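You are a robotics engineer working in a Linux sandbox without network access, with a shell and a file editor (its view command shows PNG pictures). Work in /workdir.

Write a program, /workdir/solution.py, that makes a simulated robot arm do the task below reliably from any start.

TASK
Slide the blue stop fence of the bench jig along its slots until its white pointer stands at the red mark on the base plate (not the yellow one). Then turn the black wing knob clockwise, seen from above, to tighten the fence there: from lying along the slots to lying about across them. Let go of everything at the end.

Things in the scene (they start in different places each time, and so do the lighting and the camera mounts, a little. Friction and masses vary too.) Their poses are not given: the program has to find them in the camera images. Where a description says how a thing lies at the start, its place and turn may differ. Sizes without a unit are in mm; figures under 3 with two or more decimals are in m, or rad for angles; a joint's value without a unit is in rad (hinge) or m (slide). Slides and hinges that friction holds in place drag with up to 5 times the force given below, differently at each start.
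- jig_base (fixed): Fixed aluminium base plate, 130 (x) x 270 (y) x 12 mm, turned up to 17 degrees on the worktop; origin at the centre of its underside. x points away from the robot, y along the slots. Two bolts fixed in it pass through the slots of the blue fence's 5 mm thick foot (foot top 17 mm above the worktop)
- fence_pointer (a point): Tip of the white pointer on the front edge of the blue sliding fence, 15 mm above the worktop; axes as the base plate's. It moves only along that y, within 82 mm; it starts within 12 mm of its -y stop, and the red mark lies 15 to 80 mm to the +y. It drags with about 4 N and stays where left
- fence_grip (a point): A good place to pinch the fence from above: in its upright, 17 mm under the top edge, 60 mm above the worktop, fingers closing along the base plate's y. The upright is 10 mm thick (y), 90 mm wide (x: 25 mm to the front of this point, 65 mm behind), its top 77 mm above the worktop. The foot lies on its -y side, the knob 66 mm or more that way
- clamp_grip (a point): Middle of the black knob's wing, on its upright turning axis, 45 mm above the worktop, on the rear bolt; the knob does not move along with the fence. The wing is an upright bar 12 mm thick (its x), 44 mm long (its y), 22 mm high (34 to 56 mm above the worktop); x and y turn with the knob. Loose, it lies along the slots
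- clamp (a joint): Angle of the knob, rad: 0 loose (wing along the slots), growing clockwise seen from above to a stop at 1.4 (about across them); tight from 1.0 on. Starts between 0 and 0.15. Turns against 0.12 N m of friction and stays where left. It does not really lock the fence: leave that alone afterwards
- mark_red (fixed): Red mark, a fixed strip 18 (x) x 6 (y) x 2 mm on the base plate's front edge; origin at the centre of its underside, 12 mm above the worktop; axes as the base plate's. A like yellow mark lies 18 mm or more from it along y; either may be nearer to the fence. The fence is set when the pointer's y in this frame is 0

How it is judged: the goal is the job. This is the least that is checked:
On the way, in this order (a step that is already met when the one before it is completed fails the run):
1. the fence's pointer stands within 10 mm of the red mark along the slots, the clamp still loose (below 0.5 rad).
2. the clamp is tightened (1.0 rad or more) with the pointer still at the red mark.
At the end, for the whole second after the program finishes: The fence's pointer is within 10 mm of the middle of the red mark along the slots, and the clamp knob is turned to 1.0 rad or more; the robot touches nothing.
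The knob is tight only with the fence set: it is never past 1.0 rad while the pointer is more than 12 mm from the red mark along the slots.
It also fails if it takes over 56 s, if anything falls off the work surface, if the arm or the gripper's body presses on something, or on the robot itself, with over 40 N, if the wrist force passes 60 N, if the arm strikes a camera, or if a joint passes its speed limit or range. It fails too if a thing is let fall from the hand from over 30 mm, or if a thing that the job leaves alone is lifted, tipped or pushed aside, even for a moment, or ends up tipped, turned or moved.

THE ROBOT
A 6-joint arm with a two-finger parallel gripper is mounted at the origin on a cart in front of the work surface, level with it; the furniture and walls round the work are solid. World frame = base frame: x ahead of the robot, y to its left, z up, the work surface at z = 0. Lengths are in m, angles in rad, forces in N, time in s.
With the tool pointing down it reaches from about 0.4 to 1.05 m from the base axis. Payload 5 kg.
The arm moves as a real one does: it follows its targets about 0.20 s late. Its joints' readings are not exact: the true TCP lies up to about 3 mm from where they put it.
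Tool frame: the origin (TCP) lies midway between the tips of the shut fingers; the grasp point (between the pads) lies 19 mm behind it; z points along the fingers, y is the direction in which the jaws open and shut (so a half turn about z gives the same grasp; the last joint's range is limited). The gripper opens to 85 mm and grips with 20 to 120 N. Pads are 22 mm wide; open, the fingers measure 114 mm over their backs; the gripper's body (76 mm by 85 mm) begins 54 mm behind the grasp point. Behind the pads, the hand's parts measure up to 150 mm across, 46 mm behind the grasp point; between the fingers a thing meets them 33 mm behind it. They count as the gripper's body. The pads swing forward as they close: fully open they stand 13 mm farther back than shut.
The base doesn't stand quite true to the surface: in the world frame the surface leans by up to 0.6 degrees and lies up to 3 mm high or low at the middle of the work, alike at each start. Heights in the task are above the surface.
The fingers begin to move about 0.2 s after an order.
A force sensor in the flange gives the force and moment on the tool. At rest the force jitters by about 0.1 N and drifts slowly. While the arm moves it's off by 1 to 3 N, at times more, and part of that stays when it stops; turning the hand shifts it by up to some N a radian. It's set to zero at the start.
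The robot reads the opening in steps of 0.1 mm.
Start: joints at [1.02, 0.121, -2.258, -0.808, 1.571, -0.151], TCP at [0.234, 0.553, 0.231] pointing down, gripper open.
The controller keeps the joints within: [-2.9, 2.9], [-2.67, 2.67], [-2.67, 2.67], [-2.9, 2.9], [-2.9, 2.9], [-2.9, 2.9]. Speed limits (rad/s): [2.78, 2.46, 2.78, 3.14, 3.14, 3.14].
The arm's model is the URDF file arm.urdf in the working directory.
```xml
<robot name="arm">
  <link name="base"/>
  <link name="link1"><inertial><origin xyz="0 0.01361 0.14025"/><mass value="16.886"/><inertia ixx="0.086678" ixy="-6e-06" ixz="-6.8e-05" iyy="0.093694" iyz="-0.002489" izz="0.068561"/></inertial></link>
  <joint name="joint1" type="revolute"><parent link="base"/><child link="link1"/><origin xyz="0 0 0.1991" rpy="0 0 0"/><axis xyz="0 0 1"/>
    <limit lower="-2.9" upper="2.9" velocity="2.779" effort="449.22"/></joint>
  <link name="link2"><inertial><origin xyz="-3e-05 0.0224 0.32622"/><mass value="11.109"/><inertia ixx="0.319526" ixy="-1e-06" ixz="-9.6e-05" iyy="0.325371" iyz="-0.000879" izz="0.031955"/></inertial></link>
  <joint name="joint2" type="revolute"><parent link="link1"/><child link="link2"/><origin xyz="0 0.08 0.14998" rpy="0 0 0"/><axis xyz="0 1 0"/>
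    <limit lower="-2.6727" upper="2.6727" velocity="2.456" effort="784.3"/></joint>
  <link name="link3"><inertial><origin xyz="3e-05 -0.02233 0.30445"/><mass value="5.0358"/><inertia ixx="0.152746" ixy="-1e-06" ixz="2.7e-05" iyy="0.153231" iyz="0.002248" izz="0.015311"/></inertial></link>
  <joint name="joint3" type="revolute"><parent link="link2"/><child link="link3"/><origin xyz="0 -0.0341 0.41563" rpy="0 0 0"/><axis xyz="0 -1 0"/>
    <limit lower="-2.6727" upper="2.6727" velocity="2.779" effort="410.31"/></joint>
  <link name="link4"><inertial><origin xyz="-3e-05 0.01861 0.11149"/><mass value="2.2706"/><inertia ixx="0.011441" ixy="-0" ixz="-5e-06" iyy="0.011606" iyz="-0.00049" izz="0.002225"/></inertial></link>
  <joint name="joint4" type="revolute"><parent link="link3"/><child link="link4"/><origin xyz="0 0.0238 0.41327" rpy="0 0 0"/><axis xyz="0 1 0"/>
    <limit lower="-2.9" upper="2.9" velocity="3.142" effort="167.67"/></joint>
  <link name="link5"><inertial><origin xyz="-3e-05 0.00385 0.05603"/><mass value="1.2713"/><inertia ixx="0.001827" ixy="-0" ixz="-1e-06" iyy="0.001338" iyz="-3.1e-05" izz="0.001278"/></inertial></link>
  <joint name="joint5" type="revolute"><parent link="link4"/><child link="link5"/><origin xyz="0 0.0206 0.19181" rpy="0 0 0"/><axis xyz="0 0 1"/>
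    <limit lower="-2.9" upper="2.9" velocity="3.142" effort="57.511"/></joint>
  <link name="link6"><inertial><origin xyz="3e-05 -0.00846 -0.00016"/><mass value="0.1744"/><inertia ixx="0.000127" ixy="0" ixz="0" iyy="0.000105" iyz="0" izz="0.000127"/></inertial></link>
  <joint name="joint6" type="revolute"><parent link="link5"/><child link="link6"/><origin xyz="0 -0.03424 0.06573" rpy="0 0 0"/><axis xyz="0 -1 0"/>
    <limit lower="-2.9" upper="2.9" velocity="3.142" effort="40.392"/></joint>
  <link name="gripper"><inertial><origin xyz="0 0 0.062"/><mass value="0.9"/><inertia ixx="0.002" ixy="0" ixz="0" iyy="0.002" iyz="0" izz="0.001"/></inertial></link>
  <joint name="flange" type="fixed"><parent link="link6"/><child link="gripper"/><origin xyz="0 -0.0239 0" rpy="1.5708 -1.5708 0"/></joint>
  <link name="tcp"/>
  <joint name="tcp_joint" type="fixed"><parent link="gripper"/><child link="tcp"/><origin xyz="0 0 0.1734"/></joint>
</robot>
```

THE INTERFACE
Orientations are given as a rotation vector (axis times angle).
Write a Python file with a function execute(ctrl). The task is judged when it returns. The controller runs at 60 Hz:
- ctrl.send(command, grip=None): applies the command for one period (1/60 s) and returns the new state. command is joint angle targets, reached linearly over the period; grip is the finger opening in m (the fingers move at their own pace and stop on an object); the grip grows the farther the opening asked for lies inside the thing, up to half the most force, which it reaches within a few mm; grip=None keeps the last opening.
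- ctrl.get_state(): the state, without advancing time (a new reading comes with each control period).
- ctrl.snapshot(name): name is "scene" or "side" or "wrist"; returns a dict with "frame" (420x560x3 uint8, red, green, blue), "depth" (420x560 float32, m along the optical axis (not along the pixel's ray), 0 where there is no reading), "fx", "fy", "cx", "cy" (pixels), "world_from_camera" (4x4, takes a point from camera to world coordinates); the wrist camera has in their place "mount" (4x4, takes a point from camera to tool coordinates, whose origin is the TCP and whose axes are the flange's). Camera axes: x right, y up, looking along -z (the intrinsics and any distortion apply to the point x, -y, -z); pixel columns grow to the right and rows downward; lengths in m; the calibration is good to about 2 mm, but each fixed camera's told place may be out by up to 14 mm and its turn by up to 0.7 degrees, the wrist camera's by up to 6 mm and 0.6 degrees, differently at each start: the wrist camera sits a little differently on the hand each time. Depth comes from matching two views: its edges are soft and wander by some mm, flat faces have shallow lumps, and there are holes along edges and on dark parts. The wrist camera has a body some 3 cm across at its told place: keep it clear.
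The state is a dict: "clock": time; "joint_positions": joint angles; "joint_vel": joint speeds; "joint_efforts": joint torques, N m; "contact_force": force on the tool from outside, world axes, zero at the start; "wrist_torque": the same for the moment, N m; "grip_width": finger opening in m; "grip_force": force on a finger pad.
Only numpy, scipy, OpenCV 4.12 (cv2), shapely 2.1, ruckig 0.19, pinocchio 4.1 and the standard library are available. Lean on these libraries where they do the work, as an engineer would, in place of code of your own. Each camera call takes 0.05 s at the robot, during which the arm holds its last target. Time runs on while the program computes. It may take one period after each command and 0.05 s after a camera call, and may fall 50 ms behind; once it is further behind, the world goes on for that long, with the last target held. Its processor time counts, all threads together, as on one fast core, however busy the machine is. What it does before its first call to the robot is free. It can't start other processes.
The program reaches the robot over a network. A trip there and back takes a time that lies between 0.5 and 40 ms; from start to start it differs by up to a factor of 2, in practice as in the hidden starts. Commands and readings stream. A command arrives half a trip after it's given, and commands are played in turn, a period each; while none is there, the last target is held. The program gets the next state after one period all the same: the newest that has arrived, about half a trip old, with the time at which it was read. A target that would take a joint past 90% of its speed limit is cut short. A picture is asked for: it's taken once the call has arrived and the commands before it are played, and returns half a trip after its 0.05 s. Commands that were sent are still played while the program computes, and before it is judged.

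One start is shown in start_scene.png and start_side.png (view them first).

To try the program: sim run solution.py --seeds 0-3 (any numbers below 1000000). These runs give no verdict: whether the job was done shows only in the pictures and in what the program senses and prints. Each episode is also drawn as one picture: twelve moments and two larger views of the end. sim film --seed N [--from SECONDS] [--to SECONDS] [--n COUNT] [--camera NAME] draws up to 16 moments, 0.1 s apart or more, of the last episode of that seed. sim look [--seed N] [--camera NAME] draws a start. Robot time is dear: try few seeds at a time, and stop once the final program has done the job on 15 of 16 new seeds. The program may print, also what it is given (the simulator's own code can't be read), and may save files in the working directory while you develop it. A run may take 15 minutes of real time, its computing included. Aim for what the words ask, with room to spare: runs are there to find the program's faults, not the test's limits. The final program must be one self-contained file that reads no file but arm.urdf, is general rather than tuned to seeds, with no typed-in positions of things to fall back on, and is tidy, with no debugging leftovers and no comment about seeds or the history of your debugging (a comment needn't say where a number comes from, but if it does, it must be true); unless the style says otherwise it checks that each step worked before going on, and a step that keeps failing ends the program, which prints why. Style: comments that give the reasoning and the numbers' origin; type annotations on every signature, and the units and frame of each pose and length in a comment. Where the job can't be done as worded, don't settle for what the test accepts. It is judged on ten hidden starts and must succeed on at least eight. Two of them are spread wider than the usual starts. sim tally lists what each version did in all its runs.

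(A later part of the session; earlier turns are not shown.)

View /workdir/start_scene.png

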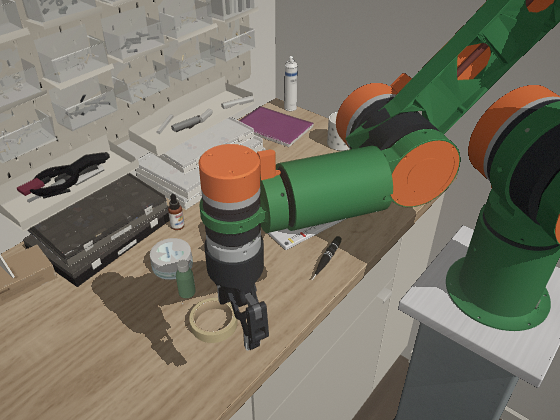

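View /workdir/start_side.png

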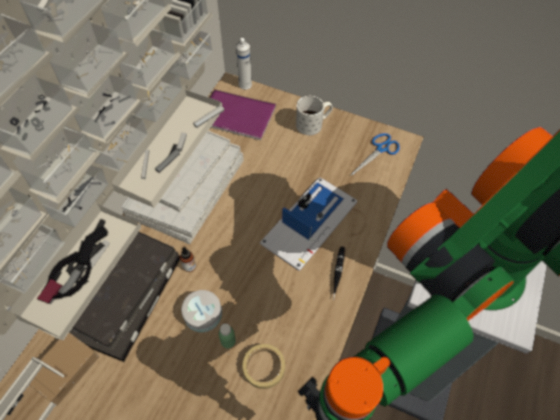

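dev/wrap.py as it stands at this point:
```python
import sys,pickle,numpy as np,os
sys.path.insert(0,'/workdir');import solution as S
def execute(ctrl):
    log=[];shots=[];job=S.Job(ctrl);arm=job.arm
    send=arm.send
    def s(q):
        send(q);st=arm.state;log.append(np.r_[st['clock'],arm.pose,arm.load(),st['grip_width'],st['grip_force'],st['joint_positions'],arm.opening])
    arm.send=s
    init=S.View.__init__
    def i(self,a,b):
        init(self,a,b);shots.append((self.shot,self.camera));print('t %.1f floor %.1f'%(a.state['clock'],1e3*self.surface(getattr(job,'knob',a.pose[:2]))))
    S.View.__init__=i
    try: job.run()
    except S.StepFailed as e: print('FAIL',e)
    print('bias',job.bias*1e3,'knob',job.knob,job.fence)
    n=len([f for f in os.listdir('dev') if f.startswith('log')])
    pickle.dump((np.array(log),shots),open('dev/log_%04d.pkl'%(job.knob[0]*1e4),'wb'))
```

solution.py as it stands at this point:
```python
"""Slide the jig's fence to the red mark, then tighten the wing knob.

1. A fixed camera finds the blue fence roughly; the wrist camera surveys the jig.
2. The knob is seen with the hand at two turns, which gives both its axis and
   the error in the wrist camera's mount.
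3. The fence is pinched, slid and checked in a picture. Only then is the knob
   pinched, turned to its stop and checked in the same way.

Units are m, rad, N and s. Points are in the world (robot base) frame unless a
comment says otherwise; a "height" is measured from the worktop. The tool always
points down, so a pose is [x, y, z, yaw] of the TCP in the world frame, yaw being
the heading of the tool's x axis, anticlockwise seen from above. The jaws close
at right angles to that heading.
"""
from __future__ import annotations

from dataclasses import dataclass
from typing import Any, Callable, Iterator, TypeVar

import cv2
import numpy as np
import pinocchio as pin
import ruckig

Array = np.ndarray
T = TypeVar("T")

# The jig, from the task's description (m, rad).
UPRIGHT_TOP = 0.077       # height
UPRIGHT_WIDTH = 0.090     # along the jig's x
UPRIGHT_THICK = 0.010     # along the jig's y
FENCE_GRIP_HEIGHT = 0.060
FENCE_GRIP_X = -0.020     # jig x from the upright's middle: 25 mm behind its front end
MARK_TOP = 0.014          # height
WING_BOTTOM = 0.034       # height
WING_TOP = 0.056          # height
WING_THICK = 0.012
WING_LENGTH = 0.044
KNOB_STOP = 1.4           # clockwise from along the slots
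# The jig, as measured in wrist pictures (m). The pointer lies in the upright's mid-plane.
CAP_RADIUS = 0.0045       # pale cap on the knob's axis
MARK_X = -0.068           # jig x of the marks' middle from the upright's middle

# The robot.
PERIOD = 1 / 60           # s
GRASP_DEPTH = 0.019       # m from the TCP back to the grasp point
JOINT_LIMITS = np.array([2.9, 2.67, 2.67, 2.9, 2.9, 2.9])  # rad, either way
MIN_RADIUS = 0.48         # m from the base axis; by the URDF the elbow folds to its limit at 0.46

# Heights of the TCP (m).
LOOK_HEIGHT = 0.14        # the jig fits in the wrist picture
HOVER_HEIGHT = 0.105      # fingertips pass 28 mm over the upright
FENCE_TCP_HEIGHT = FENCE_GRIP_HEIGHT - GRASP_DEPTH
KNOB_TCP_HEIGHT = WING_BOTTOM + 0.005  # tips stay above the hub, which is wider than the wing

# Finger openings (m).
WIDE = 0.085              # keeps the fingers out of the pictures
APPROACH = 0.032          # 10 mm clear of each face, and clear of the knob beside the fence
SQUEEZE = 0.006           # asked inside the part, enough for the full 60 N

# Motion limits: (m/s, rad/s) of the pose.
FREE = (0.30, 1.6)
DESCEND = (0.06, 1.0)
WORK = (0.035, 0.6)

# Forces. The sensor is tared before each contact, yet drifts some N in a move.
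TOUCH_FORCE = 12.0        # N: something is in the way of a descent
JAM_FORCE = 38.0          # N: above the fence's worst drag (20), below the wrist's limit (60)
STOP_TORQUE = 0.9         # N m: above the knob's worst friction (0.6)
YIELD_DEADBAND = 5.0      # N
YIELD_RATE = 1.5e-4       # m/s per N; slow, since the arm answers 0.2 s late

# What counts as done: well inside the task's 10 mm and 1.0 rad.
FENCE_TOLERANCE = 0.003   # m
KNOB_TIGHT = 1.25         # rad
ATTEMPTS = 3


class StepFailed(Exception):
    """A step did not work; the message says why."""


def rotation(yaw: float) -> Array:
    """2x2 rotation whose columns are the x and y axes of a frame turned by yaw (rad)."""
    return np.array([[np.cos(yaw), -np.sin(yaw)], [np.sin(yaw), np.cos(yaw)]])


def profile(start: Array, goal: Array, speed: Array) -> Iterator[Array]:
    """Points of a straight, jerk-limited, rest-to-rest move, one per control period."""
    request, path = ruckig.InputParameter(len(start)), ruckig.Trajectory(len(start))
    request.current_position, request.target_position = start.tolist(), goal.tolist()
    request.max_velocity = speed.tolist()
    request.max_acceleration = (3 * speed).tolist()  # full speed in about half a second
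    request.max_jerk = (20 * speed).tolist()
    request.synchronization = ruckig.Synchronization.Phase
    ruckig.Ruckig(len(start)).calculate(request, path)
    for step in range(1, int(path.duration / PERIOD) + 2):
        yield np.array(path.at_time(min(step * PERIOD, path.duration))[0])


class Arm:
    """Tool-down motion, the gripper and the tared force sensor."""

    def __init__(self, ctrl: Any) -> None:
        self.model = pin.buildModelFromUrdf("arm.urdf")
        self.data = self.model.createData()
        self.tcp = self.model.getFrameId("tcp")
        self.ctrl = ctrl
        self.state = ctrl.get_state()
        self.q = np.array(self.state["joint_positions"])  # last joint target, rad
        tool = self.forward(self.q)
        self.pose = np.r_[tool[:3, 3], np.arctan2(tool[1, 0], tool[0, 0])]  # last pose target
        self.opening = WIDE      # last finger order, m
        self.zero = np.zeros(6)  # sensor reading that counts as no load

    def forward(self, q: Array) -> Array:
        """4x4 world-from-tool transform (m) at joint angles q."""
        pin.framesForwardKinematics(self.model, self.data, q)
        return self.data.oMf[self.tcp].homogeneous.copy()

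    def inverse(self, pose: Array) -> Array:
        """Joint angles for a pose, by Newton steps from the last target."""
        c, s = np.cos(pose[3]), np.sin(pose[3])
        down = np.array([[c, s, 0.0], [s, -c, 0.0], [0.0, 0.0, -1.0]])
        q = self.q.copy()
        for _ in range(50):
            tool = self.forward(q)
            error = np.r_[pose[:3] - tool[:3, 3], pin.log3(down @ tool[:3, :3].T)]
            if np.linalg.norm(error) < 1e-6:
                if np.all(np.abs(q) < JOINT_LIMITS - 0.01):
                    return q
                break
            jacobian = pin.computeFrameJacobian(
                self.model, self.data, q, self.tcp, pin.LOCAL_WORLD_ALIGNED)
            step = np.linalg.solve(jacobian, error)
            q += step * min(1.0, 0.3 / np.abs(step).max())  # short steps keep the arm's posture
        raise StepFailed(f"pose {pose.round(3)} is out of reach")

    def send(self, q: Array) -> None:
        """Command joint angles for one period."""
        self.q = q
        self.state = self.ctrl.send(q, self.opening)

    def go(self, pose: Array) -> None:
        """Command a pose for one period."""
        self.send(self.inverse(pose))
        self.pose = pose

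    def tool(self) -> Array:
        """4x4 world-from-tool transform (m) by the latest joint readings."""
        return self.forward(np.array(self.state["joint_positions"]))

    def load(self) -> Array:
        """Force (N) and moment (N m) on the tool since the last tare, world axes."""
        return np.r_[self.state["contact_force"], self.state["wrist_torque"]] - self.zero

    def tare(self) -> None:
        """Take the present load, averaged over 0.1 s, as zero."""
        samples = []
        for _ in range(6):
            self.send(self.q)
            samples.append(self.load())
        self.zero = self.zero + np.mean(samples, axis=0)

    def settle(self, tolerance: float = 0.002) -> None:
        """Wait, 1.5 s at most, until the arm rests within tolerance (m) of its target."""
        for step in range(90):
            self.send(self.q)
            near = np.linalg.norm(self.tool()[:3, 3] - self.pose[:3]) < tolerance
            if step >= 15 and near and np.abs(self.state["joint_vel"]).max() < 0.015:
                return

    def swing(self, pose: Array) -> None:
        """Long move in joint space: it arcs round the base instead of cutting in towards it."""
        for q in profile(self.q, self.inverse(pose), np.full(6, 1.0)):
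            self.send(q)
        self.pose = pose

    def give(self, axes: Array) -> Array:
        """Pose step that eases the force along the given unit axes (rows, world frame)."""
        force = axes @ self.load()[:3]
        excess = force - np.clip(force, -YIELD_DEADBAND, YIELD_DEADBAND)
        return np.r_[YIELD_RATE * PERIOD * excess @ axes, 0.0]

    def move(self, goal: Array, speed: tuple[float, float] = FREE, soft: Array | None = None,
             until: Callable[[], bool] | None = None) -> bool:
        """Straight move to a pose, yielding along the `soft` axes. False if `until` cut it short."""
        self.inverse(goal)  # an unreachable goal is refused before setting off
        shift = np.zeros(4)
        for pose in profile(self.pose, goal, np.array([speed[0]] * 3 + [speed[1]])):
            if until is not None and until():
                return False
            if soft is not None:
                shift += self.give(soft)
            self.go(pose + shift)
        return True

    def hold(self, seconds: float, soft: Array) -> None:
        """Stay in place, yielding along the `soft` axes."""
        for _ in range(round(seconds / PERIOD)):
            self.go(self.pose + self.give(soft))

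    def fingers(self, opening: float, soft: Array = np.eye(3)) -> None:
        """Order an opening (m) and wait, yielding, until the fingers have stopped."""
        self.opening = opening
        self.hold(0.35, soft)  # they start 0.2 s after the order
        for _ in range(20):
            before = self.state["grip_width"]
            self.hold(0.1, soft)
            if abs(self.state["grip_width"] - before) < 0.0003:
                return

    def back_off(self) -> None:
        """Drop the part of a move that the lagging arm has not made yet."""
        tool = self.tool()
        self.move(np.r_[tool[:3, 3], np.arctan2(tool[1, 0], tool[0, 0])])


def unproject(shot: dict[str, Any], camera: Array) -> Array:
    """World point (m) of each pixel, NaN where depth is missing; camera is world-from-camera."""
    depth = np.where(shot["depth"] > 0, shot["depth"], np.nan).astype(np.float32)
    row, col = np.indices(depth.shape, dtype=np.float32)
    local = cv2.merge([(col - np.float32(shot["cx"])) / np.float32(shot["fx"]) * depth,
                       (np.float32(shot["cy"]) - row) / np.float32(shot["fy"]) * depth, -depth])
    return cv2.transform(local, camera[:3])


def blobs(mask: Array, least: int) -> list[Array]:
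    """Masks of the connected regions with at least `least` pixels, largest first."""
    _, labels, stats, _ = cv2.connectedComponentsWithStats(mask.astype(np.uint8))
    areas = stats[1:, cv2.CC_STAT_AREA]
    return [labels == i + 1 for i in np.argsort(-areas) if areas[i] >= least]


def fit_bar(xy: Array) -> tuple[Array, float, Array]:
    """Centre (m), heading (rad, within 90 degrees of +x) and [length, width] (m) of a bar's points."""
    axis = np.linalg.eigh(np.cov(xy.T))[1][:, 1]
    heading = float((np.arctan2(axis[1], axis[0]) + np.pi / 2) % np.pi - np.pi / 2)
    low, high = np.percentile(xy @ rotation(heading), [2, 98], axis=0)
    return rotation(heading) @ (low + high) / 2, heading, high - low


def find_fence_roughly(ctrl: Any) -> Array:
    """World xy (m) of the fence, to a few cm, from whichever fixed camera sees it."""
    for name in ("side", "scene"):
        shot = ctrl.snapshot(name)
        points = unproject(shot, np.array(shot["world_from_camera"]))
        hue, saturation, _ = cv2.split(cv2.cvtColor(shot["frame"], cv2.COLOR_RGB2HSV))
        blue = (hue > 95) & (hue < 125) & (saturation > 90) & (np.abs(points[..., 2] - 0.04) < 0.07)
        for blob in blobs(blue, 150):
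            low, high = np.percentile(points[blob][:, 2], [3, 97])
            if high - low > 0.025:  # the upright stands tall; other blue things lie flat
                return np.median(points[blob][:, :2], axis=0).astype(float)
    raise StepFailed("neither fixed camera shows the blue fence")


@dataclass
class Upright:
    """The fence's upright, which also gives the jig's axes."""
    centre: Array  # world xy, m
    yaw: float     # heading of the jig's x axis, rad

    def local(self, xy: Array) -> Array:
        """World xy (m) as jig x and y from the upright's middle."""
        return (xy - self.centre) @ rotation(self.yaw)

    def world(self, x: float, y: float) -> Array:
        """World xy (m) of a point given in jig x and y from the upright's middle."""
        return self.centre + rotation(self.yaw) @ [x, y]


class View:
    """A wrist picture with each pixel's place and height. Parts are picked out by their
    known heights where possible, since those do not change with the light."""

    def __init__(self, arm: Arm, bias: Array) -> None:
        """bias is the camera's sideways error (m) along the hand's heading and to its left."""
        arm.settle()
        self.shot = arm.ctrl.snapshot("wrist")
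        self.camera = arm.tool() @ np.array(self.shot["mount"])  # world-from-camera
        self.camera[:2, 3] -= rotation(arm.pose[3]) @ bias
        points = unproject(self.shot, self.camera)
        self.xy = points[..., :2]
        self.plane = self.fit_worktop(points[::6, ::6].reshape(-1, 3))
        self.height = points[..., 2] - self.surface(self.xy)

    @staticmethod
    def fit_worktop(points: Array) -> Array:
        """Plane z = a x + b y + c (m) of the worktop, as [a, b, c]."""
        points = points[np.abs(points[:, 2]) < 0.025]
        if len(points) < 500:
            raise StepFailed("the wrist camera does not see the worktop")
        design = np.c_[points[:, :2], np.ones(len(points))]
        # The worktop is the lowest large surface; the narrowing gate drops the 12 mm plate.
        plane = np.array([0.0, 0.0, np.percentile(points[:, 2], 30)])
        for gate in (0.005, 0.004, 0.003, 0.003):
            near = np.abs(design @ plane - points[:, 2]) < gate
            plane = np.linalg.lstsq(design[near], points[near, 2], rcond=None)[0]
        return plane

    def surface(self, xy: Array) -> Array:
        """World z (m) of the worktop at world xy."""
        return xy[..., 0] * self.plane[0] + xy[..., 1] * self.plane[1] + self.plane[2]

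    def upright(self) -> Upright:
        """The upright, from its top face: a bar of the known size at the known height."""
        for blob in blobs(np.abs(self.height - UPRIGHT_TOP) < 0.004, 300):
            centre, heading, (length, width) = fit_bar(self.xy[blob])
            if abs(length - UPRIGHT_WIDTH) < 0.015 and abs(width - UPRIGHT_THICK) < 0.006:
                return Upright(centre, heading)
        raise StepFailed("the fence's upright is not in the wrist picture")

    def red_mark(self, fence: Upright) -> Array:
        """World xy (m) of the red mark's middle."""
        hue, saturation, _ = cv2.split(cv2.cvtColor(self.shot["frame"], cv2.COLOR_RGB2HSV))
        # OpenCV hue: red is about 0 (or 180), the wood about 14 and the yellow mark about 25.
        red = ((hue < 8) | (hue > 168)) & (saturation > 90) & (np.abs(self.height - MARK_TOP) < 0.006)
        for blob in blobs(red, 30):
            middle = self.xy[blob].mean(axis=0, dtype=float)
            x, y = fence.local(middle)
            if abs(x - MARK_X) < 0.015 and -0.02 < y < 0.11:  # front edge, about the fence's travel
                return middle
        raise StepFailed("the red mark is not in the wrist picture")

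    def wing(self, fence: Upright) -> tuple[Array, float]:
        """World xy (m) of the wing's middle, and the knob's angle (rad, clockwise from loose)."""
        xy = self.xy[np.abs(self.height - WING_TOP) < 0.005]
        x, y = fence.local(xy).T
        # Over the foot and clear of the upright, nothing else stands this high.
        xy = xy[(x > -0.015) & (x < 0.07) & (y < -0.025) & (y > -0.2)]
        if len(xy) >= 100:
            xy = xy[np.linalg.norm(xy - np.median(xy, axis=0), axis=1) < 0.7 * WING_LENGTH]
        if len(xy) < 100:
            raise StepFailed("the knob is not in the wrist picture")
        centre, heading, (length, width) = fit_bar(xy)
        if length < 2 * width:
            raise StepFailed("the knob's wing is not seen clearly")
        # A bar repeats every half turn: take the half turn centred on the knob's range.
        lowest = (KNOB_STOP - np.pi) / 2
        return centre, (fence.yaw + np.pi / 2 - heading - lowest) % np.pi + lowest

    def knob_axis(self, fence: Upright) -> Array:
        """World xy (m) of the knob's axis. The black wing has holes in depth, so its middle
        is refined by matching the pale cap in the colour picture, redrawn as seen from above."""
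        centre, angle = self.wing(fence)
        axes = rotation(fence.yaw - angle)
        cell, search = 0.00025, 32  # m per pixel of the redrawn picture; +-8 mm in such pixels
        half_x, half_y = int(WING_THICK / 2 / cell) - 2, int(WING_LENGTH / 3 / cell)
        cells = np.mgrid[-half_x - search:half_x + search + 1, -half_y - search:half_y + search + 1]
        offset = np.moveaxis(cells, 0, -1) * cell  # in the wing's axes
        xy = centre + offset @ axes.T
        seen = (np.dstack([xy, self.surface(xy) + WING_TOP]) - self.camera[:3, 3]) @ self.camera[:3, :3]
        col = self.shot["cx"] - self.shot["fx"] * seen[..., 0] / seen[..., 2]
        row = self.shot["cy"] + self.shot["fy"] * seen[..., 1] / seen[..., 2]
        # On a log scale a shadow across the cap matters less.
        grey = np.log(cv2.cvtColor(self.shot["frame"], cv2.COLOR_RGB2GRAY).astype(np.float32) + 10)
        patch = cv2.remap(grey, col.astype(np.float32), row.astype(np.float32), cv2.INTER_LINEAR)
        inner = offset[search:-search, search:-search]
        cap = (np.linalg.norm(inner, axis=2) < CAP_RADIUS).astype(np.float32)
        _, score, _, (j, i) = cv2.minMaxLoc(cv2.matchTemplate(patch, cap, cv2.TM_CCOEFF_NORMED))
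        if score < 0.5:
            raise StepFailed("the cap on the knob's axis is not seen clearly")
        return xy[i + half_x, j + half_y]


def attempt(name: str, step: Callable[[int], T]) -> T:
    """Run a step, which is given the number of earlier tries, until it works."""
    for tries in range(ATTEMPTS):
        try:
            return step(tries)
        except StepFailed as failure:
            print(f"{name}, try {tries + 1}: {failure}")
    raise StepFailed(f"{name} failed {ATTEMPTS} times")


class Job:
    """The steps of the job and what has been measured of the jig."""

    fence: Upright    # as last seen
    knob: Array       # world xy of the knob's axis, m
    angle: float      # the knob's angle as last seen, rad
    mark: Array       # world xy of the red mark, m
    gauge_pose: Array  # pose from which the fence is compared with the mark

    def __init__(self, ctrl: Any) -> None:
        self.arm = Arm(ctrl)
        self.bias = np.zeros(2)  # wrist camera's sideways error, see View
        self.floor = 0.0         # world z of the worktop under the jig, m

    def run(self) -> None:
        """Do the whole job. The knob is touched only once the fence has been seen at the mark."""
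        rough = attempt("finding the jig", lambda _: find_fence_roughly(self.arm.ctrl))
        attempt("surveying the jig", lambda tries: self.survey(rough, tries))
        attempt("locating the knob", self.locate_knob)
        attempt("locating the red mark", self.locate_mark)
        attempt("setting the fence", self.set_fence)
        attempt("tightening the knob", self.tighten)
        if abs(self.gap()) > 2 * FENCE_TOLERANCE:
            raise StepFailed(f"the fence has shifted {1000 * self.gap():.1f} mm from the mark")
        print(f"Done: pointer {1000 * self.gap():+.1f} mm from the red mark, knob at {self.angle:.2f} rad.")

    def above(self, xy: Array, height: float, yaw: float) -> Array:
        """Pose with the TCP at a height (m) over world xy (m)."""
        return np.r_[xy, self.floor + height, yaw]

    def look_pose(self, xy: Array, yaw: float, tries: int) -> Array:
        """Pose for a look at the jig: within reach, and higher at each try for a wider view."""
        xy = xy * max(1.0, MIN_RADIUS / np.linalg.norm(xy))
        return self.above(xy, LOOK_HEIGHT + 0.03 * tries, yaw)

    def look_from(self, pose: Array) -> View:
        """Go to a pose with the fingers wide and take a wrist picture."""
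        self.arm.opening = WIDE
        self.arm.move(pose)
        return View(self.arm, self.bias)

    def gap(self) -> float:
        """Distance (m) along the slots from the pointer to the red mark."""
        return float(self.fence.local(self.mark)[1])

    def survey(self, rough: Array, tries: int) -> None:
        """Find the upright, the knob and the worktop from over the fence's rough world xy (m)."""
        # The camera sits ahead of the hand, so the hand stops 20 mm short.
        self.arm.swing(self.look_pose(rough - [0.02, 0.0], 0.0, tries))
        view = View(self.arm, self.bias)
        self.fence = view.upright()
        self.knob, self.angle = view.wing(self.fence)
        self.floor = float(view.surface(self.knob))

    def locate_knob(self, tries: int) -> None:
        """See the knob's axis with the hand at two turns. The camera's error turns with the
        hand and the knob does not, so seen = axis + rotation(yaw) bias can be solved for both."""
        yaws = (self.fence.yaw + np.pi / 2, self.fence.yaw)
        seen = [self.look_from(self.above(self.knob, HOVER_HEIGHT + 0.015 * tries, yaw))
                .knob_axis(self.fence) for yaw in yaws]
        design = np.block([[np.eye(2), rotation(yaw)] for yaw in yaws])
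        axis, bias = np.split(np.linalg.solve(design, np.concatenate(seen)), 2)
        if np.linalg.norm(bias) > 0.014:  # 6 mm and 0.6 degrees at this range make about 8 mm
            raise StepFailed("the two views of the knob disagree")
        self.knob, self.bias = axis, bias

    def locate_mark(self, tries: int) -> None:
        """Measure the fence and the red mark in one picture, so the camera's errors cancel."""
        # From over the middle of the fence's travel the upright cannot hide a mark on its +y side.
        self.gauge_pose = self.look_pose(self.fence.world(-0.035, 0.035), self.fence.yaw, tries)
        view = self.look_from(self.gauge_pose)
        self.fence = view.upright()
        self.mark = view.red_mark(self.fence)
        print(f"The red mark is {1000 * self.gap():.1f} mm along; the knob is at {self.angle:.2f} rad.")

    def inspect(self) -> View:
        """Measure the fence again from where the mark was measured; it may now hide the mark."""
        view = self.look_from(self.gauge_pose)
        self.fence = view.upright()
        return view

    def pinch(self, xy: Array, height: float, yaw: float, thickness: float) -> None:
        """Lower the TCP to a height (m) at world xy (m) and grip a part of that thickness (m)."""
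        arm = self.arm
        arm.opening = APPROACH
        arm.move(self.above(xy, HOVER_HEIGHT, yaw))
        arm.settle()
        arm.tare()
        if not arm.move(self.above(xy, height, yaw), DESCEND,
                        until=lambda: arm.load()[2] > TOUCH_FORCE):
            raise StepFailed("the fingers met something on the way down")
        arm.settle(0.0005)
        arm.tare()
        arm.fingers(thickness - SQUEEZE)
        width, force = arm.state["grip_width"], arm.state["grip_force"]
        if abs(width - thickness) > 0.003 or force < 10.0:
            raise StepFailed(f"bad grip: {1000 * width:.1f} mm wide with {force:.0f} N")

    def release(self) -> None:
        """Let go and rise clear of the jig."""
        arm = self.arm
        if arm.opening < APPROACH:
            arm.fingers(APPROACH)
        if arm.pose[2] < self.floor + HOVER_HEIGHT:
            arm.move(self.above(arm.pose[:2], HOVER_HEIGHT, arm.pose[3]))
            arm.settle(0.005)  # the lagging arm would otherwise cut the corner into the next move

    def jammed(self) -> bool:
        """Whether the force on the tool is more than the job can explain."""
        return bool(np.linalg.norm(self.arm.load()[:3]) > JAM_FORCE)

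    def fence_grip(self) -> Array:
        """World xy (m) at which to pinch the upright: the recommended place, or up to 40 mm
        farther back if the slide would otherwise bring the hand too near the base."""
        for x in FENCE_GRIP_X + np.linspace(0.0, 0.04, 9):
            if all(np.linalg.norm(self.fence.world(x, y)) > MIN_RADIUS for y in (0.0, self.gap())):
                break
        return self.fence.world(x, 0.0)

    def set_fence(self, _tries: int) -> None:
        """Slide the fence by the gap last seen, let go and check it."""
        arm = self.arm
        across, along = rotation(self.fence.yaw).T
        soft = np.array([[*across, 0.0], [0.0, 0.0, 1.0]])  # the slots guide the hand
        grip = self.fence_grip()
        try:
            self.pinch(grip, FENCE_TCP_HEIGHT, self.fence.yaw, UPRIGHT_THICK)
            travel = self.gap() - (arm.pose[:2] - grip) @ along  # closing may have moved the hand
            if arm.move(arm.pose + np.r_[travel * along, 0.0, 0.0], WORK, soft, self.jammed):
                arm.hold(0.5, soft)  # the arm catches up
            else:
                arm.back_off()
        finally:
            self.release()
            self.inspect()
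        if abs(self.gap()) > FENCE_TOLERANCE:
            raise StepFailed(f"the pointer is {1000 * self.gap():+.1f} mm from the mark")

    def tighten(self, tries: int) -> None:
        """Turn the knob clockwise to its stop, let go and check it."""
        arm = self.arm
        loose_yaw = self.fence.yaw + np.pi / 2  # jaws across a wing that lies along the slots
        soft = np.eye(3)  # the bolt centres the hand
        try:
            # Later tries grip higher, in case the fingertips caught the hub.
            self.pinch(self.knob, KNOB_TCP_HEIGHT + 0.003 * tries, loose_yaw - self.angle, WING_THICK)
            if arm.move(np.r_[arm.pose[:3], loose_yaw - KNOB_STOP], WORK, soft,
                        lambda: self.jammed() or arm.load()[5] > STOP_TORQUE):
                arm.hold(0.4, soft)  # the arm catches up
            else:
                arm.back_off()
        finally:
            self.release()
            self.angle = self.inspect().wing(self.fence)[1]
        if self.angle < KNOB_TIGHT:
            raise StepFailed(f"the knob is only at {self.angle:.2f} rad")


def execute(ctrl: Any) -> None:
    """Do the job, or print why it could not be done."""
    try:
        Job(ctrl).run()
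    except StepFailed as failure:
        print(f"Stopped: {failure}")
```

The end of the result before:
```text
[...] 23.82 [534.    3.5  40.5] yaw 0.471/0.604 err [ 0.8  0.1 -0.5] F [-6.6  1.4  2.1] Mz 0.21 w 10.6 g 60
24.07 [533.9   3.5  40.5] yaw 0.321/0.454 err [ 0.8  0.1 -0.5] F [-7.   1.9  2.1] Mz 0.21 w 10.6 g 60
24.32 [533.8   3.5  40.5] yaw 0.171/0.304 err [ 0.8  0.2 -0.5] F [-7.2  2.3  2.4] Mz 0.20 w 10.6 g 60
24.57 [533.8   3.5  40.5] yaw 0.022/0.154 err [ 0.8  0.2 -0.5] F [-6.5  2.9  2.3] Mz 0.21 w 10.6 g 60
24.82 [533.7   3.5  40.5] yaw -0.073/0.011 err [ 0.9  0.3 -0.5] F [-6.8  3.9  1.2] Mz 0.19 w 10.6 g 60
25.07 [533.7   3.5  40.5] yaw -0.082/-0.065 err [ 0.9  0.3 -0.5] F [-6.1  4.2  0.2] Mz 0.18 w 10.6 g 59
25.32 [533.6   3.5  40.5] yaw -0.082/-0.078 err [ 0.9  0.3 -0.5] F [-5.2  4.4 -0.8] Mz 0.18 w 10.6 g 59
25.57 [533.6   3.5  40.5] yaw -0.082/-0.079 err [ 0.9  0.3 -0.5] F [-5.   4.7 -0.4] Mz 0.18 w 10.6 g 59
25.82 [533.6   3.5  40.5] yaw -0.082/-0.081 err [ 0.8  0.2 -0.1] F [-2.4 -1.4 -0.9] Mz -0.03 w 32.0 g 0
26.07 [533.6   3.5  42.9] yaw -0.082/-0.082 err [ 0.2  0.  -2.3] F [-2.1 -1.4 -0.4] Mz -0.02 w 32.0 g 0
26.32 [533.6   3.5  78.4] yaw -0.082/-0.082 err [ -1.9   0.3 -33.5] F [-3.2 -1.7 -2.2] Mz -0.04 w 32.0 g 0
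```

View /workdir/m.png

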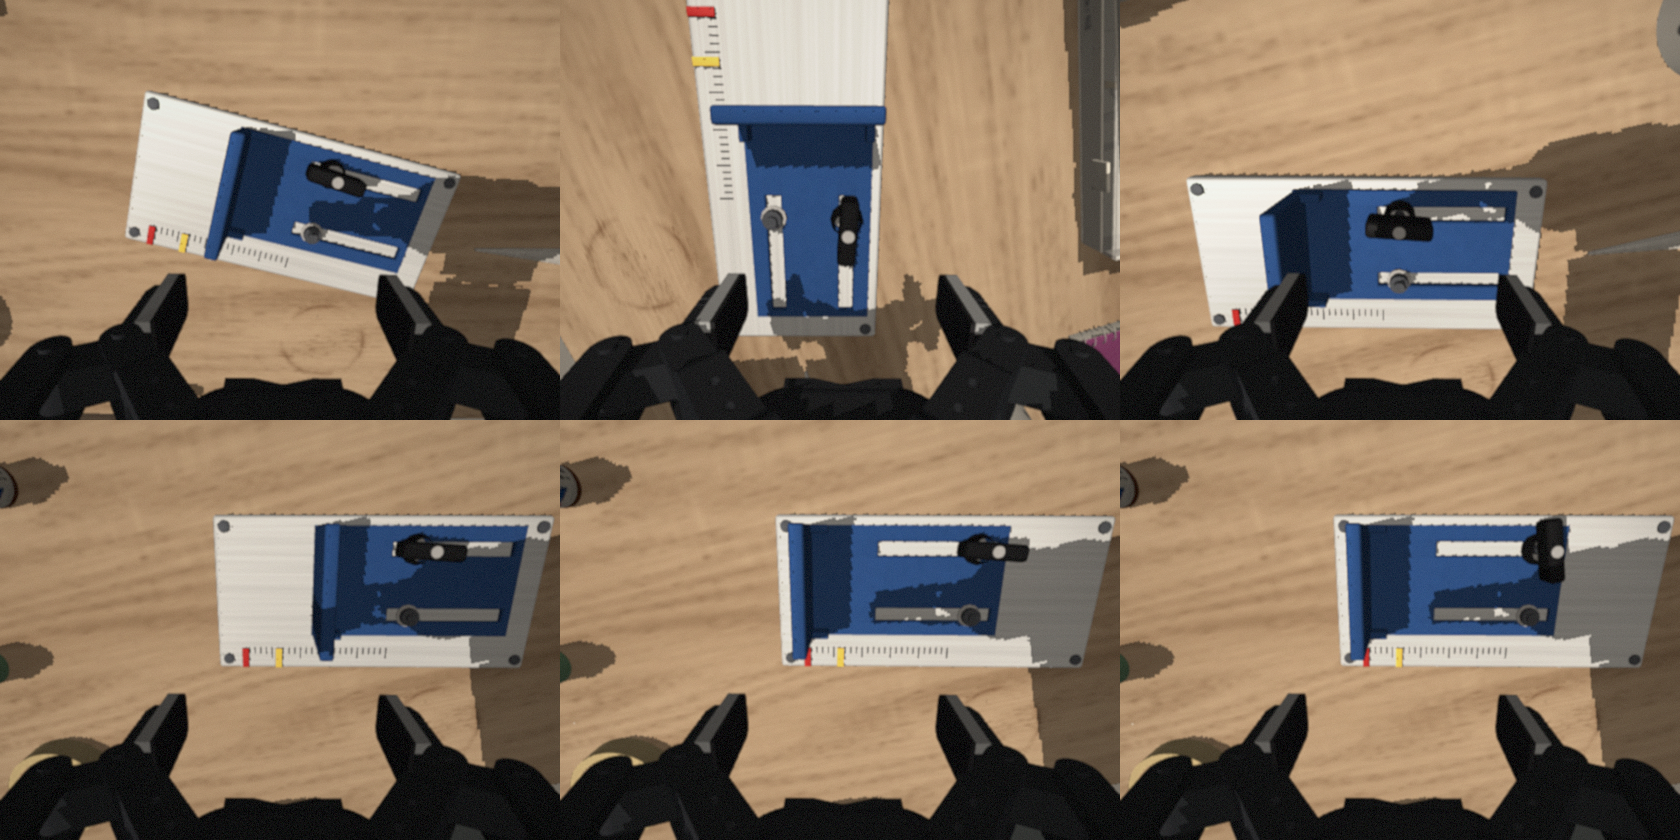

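```bash
cd /workdir; python - <<'E'
s=open('solution.py').read()
a=s.index('    def set_fence(');b=s.index('def execute(')
s=s[:a]+'''    def slide_fence(self) -> None:
        """Pinch the upright, slide it by the gap last seen and let go."""
        arm = self.arm
        across, along = rotation(self.fence.yaw).T
        soft = np.array([[*across, 0.0], [0.0, 0.0, 1.0]])  # the slots guide the hand
        grip = self.fence_grip()
        try:
            self.pinch(grip, FENCE_TCP_HEIGHT, self.fence.yaw, UPRIGHT_THICK)
            travel = self.gap() - (arm.pose[:2] - grip) @ along  # closing may have moved the hand
            if arm.move(arm.pose + np.r_[travel * along, 0.0, 0.0], WORK, soft, self.jammed):
                arm.hold(0.5, soft)  # the arm catches up
        finally:
            self.release()

    def turn_knob(self, height: float) -> None:
        """Pinch the wing with the TCP at a height (m), turn it clockwise to its stop and let go."""
        arm = self.arm
        loose_yaw = self.fence.yaw + np.pi / 2  # jaws across a wing that lies along the slots
        soft = np.eye(3)  # the bolt centres the hand
        try:
            self.pinch(self.knob, height, loose_yaw - self.angle, WING_THICK)
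            # Turning clockwise, the knob pushes back anticlockwise: a moment about +z.
            if arm.move(np.r_[arm.pose[:3], loose_yaw - KNOB_STOP], WORK, soft,
                        lambda: self.jammed() or arm.load()[5] > STOP_TORQUE):
                arm.hold(0.4, soft)  # the arm catches up
        finally:
            self.release()

    def set_fence(self, tries: int) -> None:
        """Bring the pointer to the red mark and check it in a picture."""
        if tries:
            self.inspect()  # the failed try may have moved things
        if abs(self.gap()) > FENCE_TOLERANCE:
            self.slide_fence()
            self.inspect()
        if abs(self.gap()) > FENCE_TOLERANCE:
            raise StepFailed(f"the pointer is {1000 * self.gap():+.1f} mm from the mark")

    def tighten(self, tries: int) -> None:
        """Turn the knob tight and check it in a picture."""
        if tries:
            self.inspect()  # the failed try may have moved things
        if self.angle < KNOB_TIGHT:
            # Later tries grip higher, in case the fingertips caught the hub.
            self.turn_knob(KNOB_TCP_HEIGHT + 0.003 * tries)
            self.inspect()
        if self.angle < KNOB_TIGHT:
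            raise StepFailed(f"the knob is only at {self.angle:.2f} rad")


'''+s[b:]
s=s.replace('''    def inspect(self) -> View:
        """Measure the fence again from where the mark was measured; it may now hide the mark."""
        view = self.look_from(self.gauge_pose)
        self.fence = view.upright()
        return view
''','''    def inspect(self) -> None:
        """Measure the fence and the knob's angle from where the mark was measured. The mark's
        place is kept from then, since a set fence may hide it."""
        view = self.look_from(self.gauge_pose)
        self.fence = view.upright()
        _, self.angle = view.wing(self.fence)
''')
s=s.replace('''            if until is not None and until():
                return False''','''            if until is not None and until():
                self.back_off()
                return False''')
open('solution.py','w').write(s)
E
cat > dev/e.py <<'E'
import pickle,glob,sys,numpy as np,cv2
sys.path.insert(0,'.');import solution as S
class A:
    def __init__(s,w):s.w=w;s.ctrl=s;s.pose=np.zeros(4)
    def settle(s):pass
    def snapshot(s,n):return s.w
    def tool(s):return s.w['T']
out=[]
for f in sorted(glob.glob('dev/v_*')):
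  for w in pickle.load(open(f,'rb'))[4:6]:
    v=S.View(A(w),np.zeros(2));U=v.upright()
    g=np.mgrid[-.085:-.035:1e-4,-.02:.02:1e-4].transpose(1,2,0);xy=U.centre+g@S.rotation(U.yaw).T
    c=(np.dstack([xy,v.surface(xy)+.016])-v.camera[:3,3])@v.camera[:3,:3]
    I=cv2.remap(w['frame'],(w['cx']-w['fx']*c[...,0]/c[...,2]).astype('f4'),(w['cy']+w['fy']*c[...,1]/c[...,2]).astype('f4'),cv2.INTER_CUBIC)[...,::-1].copy()
    I[::4,200]=(0,0,255);I[::8,150]=I[::8,250]=(0,160,0);out.append(I)
cv2.imwrite('m.png',np.hstack(out))
E
python dev/e.py; rm dev/log*; sim run dev/wrap.py --seeds 3-6
```

View /workdir/m.png

```text
seed 3: ran (29.91 s, 0.12 s of it while the program computed)
  peaks (forces smoothed over 0.04 s; joint_speed as a share of its limit): {'wrist_N': 18.3, 'joint_speed': 0.56}
  printed:
    t 2.4 floor 2.2
    t 4.4 floor 1.9
    t 6.4 floor 2.0
    t 7.7 floor 1.0
    The red mark is 57.0 mm along; the knob is at 0.12 rad.
    t 17.6 floor 0.3
    t 28.5 floor 0.8
    Done: pointer +0.4 mm from the red mark, knob at 1.40 rad.
    bias [ 0.21028157 -0.09541893] knob [ 0.61261395 -0.00270992] Upright(centre=array([0.5801438 , 0.12537089]), yaw=0.041573205733005825)
seed 4: ran (29.08 s, 0.1 s of it while the program computed)
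  peaks (forces smoothed over 0.04 s; joint_speed as a share of its limit): {'wrist_N': 29.82, 'joint_speed': 0.58}
  printed:
    t 2.2 floor -5.5
    t 4.1 floor -5.6
    t 6.1 floor -5.6
    t 7.4 floor -6.6
    The red mark is 58.7 mm along; the knob is at 0.16 rad.
    t 16.9 floor -6.9
    t 27.7 floor -6.6
    Done: pointer +1.1 mm from the red mark, knob at 1.37 rad.
    bias [ 0.643121   -0.06395653] knob [0.62245861 0.05183565] Upright(centre=array([0.63046427, 0.18818556]), yaw=-0.2436731974218862)
seed 5: ran (28.52 s)
  peaks (forces smoothed over 0.04 s; joint_speed as a share of its limit): {'wrist_N': 31.92, 'joint_speed': 0.57}
  printed:
    t 2.2 floor -2.3
    t 4.1 floor -2.5
    t 6.1 floor -2.5
    t 7.4 floor -2.8
    The red mark is 25.3 mm along; the knob is at 0.12 rad.
    t 16.3 floor -3.3
    t 27.1 floor -2.9
    Done: pointer +0.3 mm from the red mark, knob at 1.38 rad.
    bias [ 4.53702485 -1.17309599] knob [0.61971904 0.0196657 ] Upright(centre=array([0.60584425, 0.12430032]), yaw=-0.14015696247332698)
seed 6: ran (29.0 s, 0.12 s of it while the program computed)
  peaks (forces smoothed over 0.04 s; joint_speed as a share of its limit): {'wrist_N': 17.56, 'joint_speed': 0.59}
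  printed:
    t 2.1 floor 4.5
    t 4.1 floor 4.4
    t 6.2 floor 4.4
    t 7.5 floor 3.3
    The red mark is 28.0 mm along; the knob is at 0.11 rad.
    t 16.6 floor 2.8
    t 27.6 floor 3.1
    Done: pointer +0.9 mm from the red mark, knob at 1.38 rad.
    bias [-0.60821609 -1.70990826] knob [0.51213332 0.06124894] Upright(centre=array([0.49424016, 0.16764536]), yaw=-0.07521548540809775)
seed 3 drawn, picture: /workdir/pics/film_8_3.png
seed 4 drawn, picture: /workdir/pics/film_8_4.png
seed 5 drawn, picture: /workdir/pics/film_8_5.png
seed 6 drawn, picture: /workdir/pics/film_8_6.png
4 run
```

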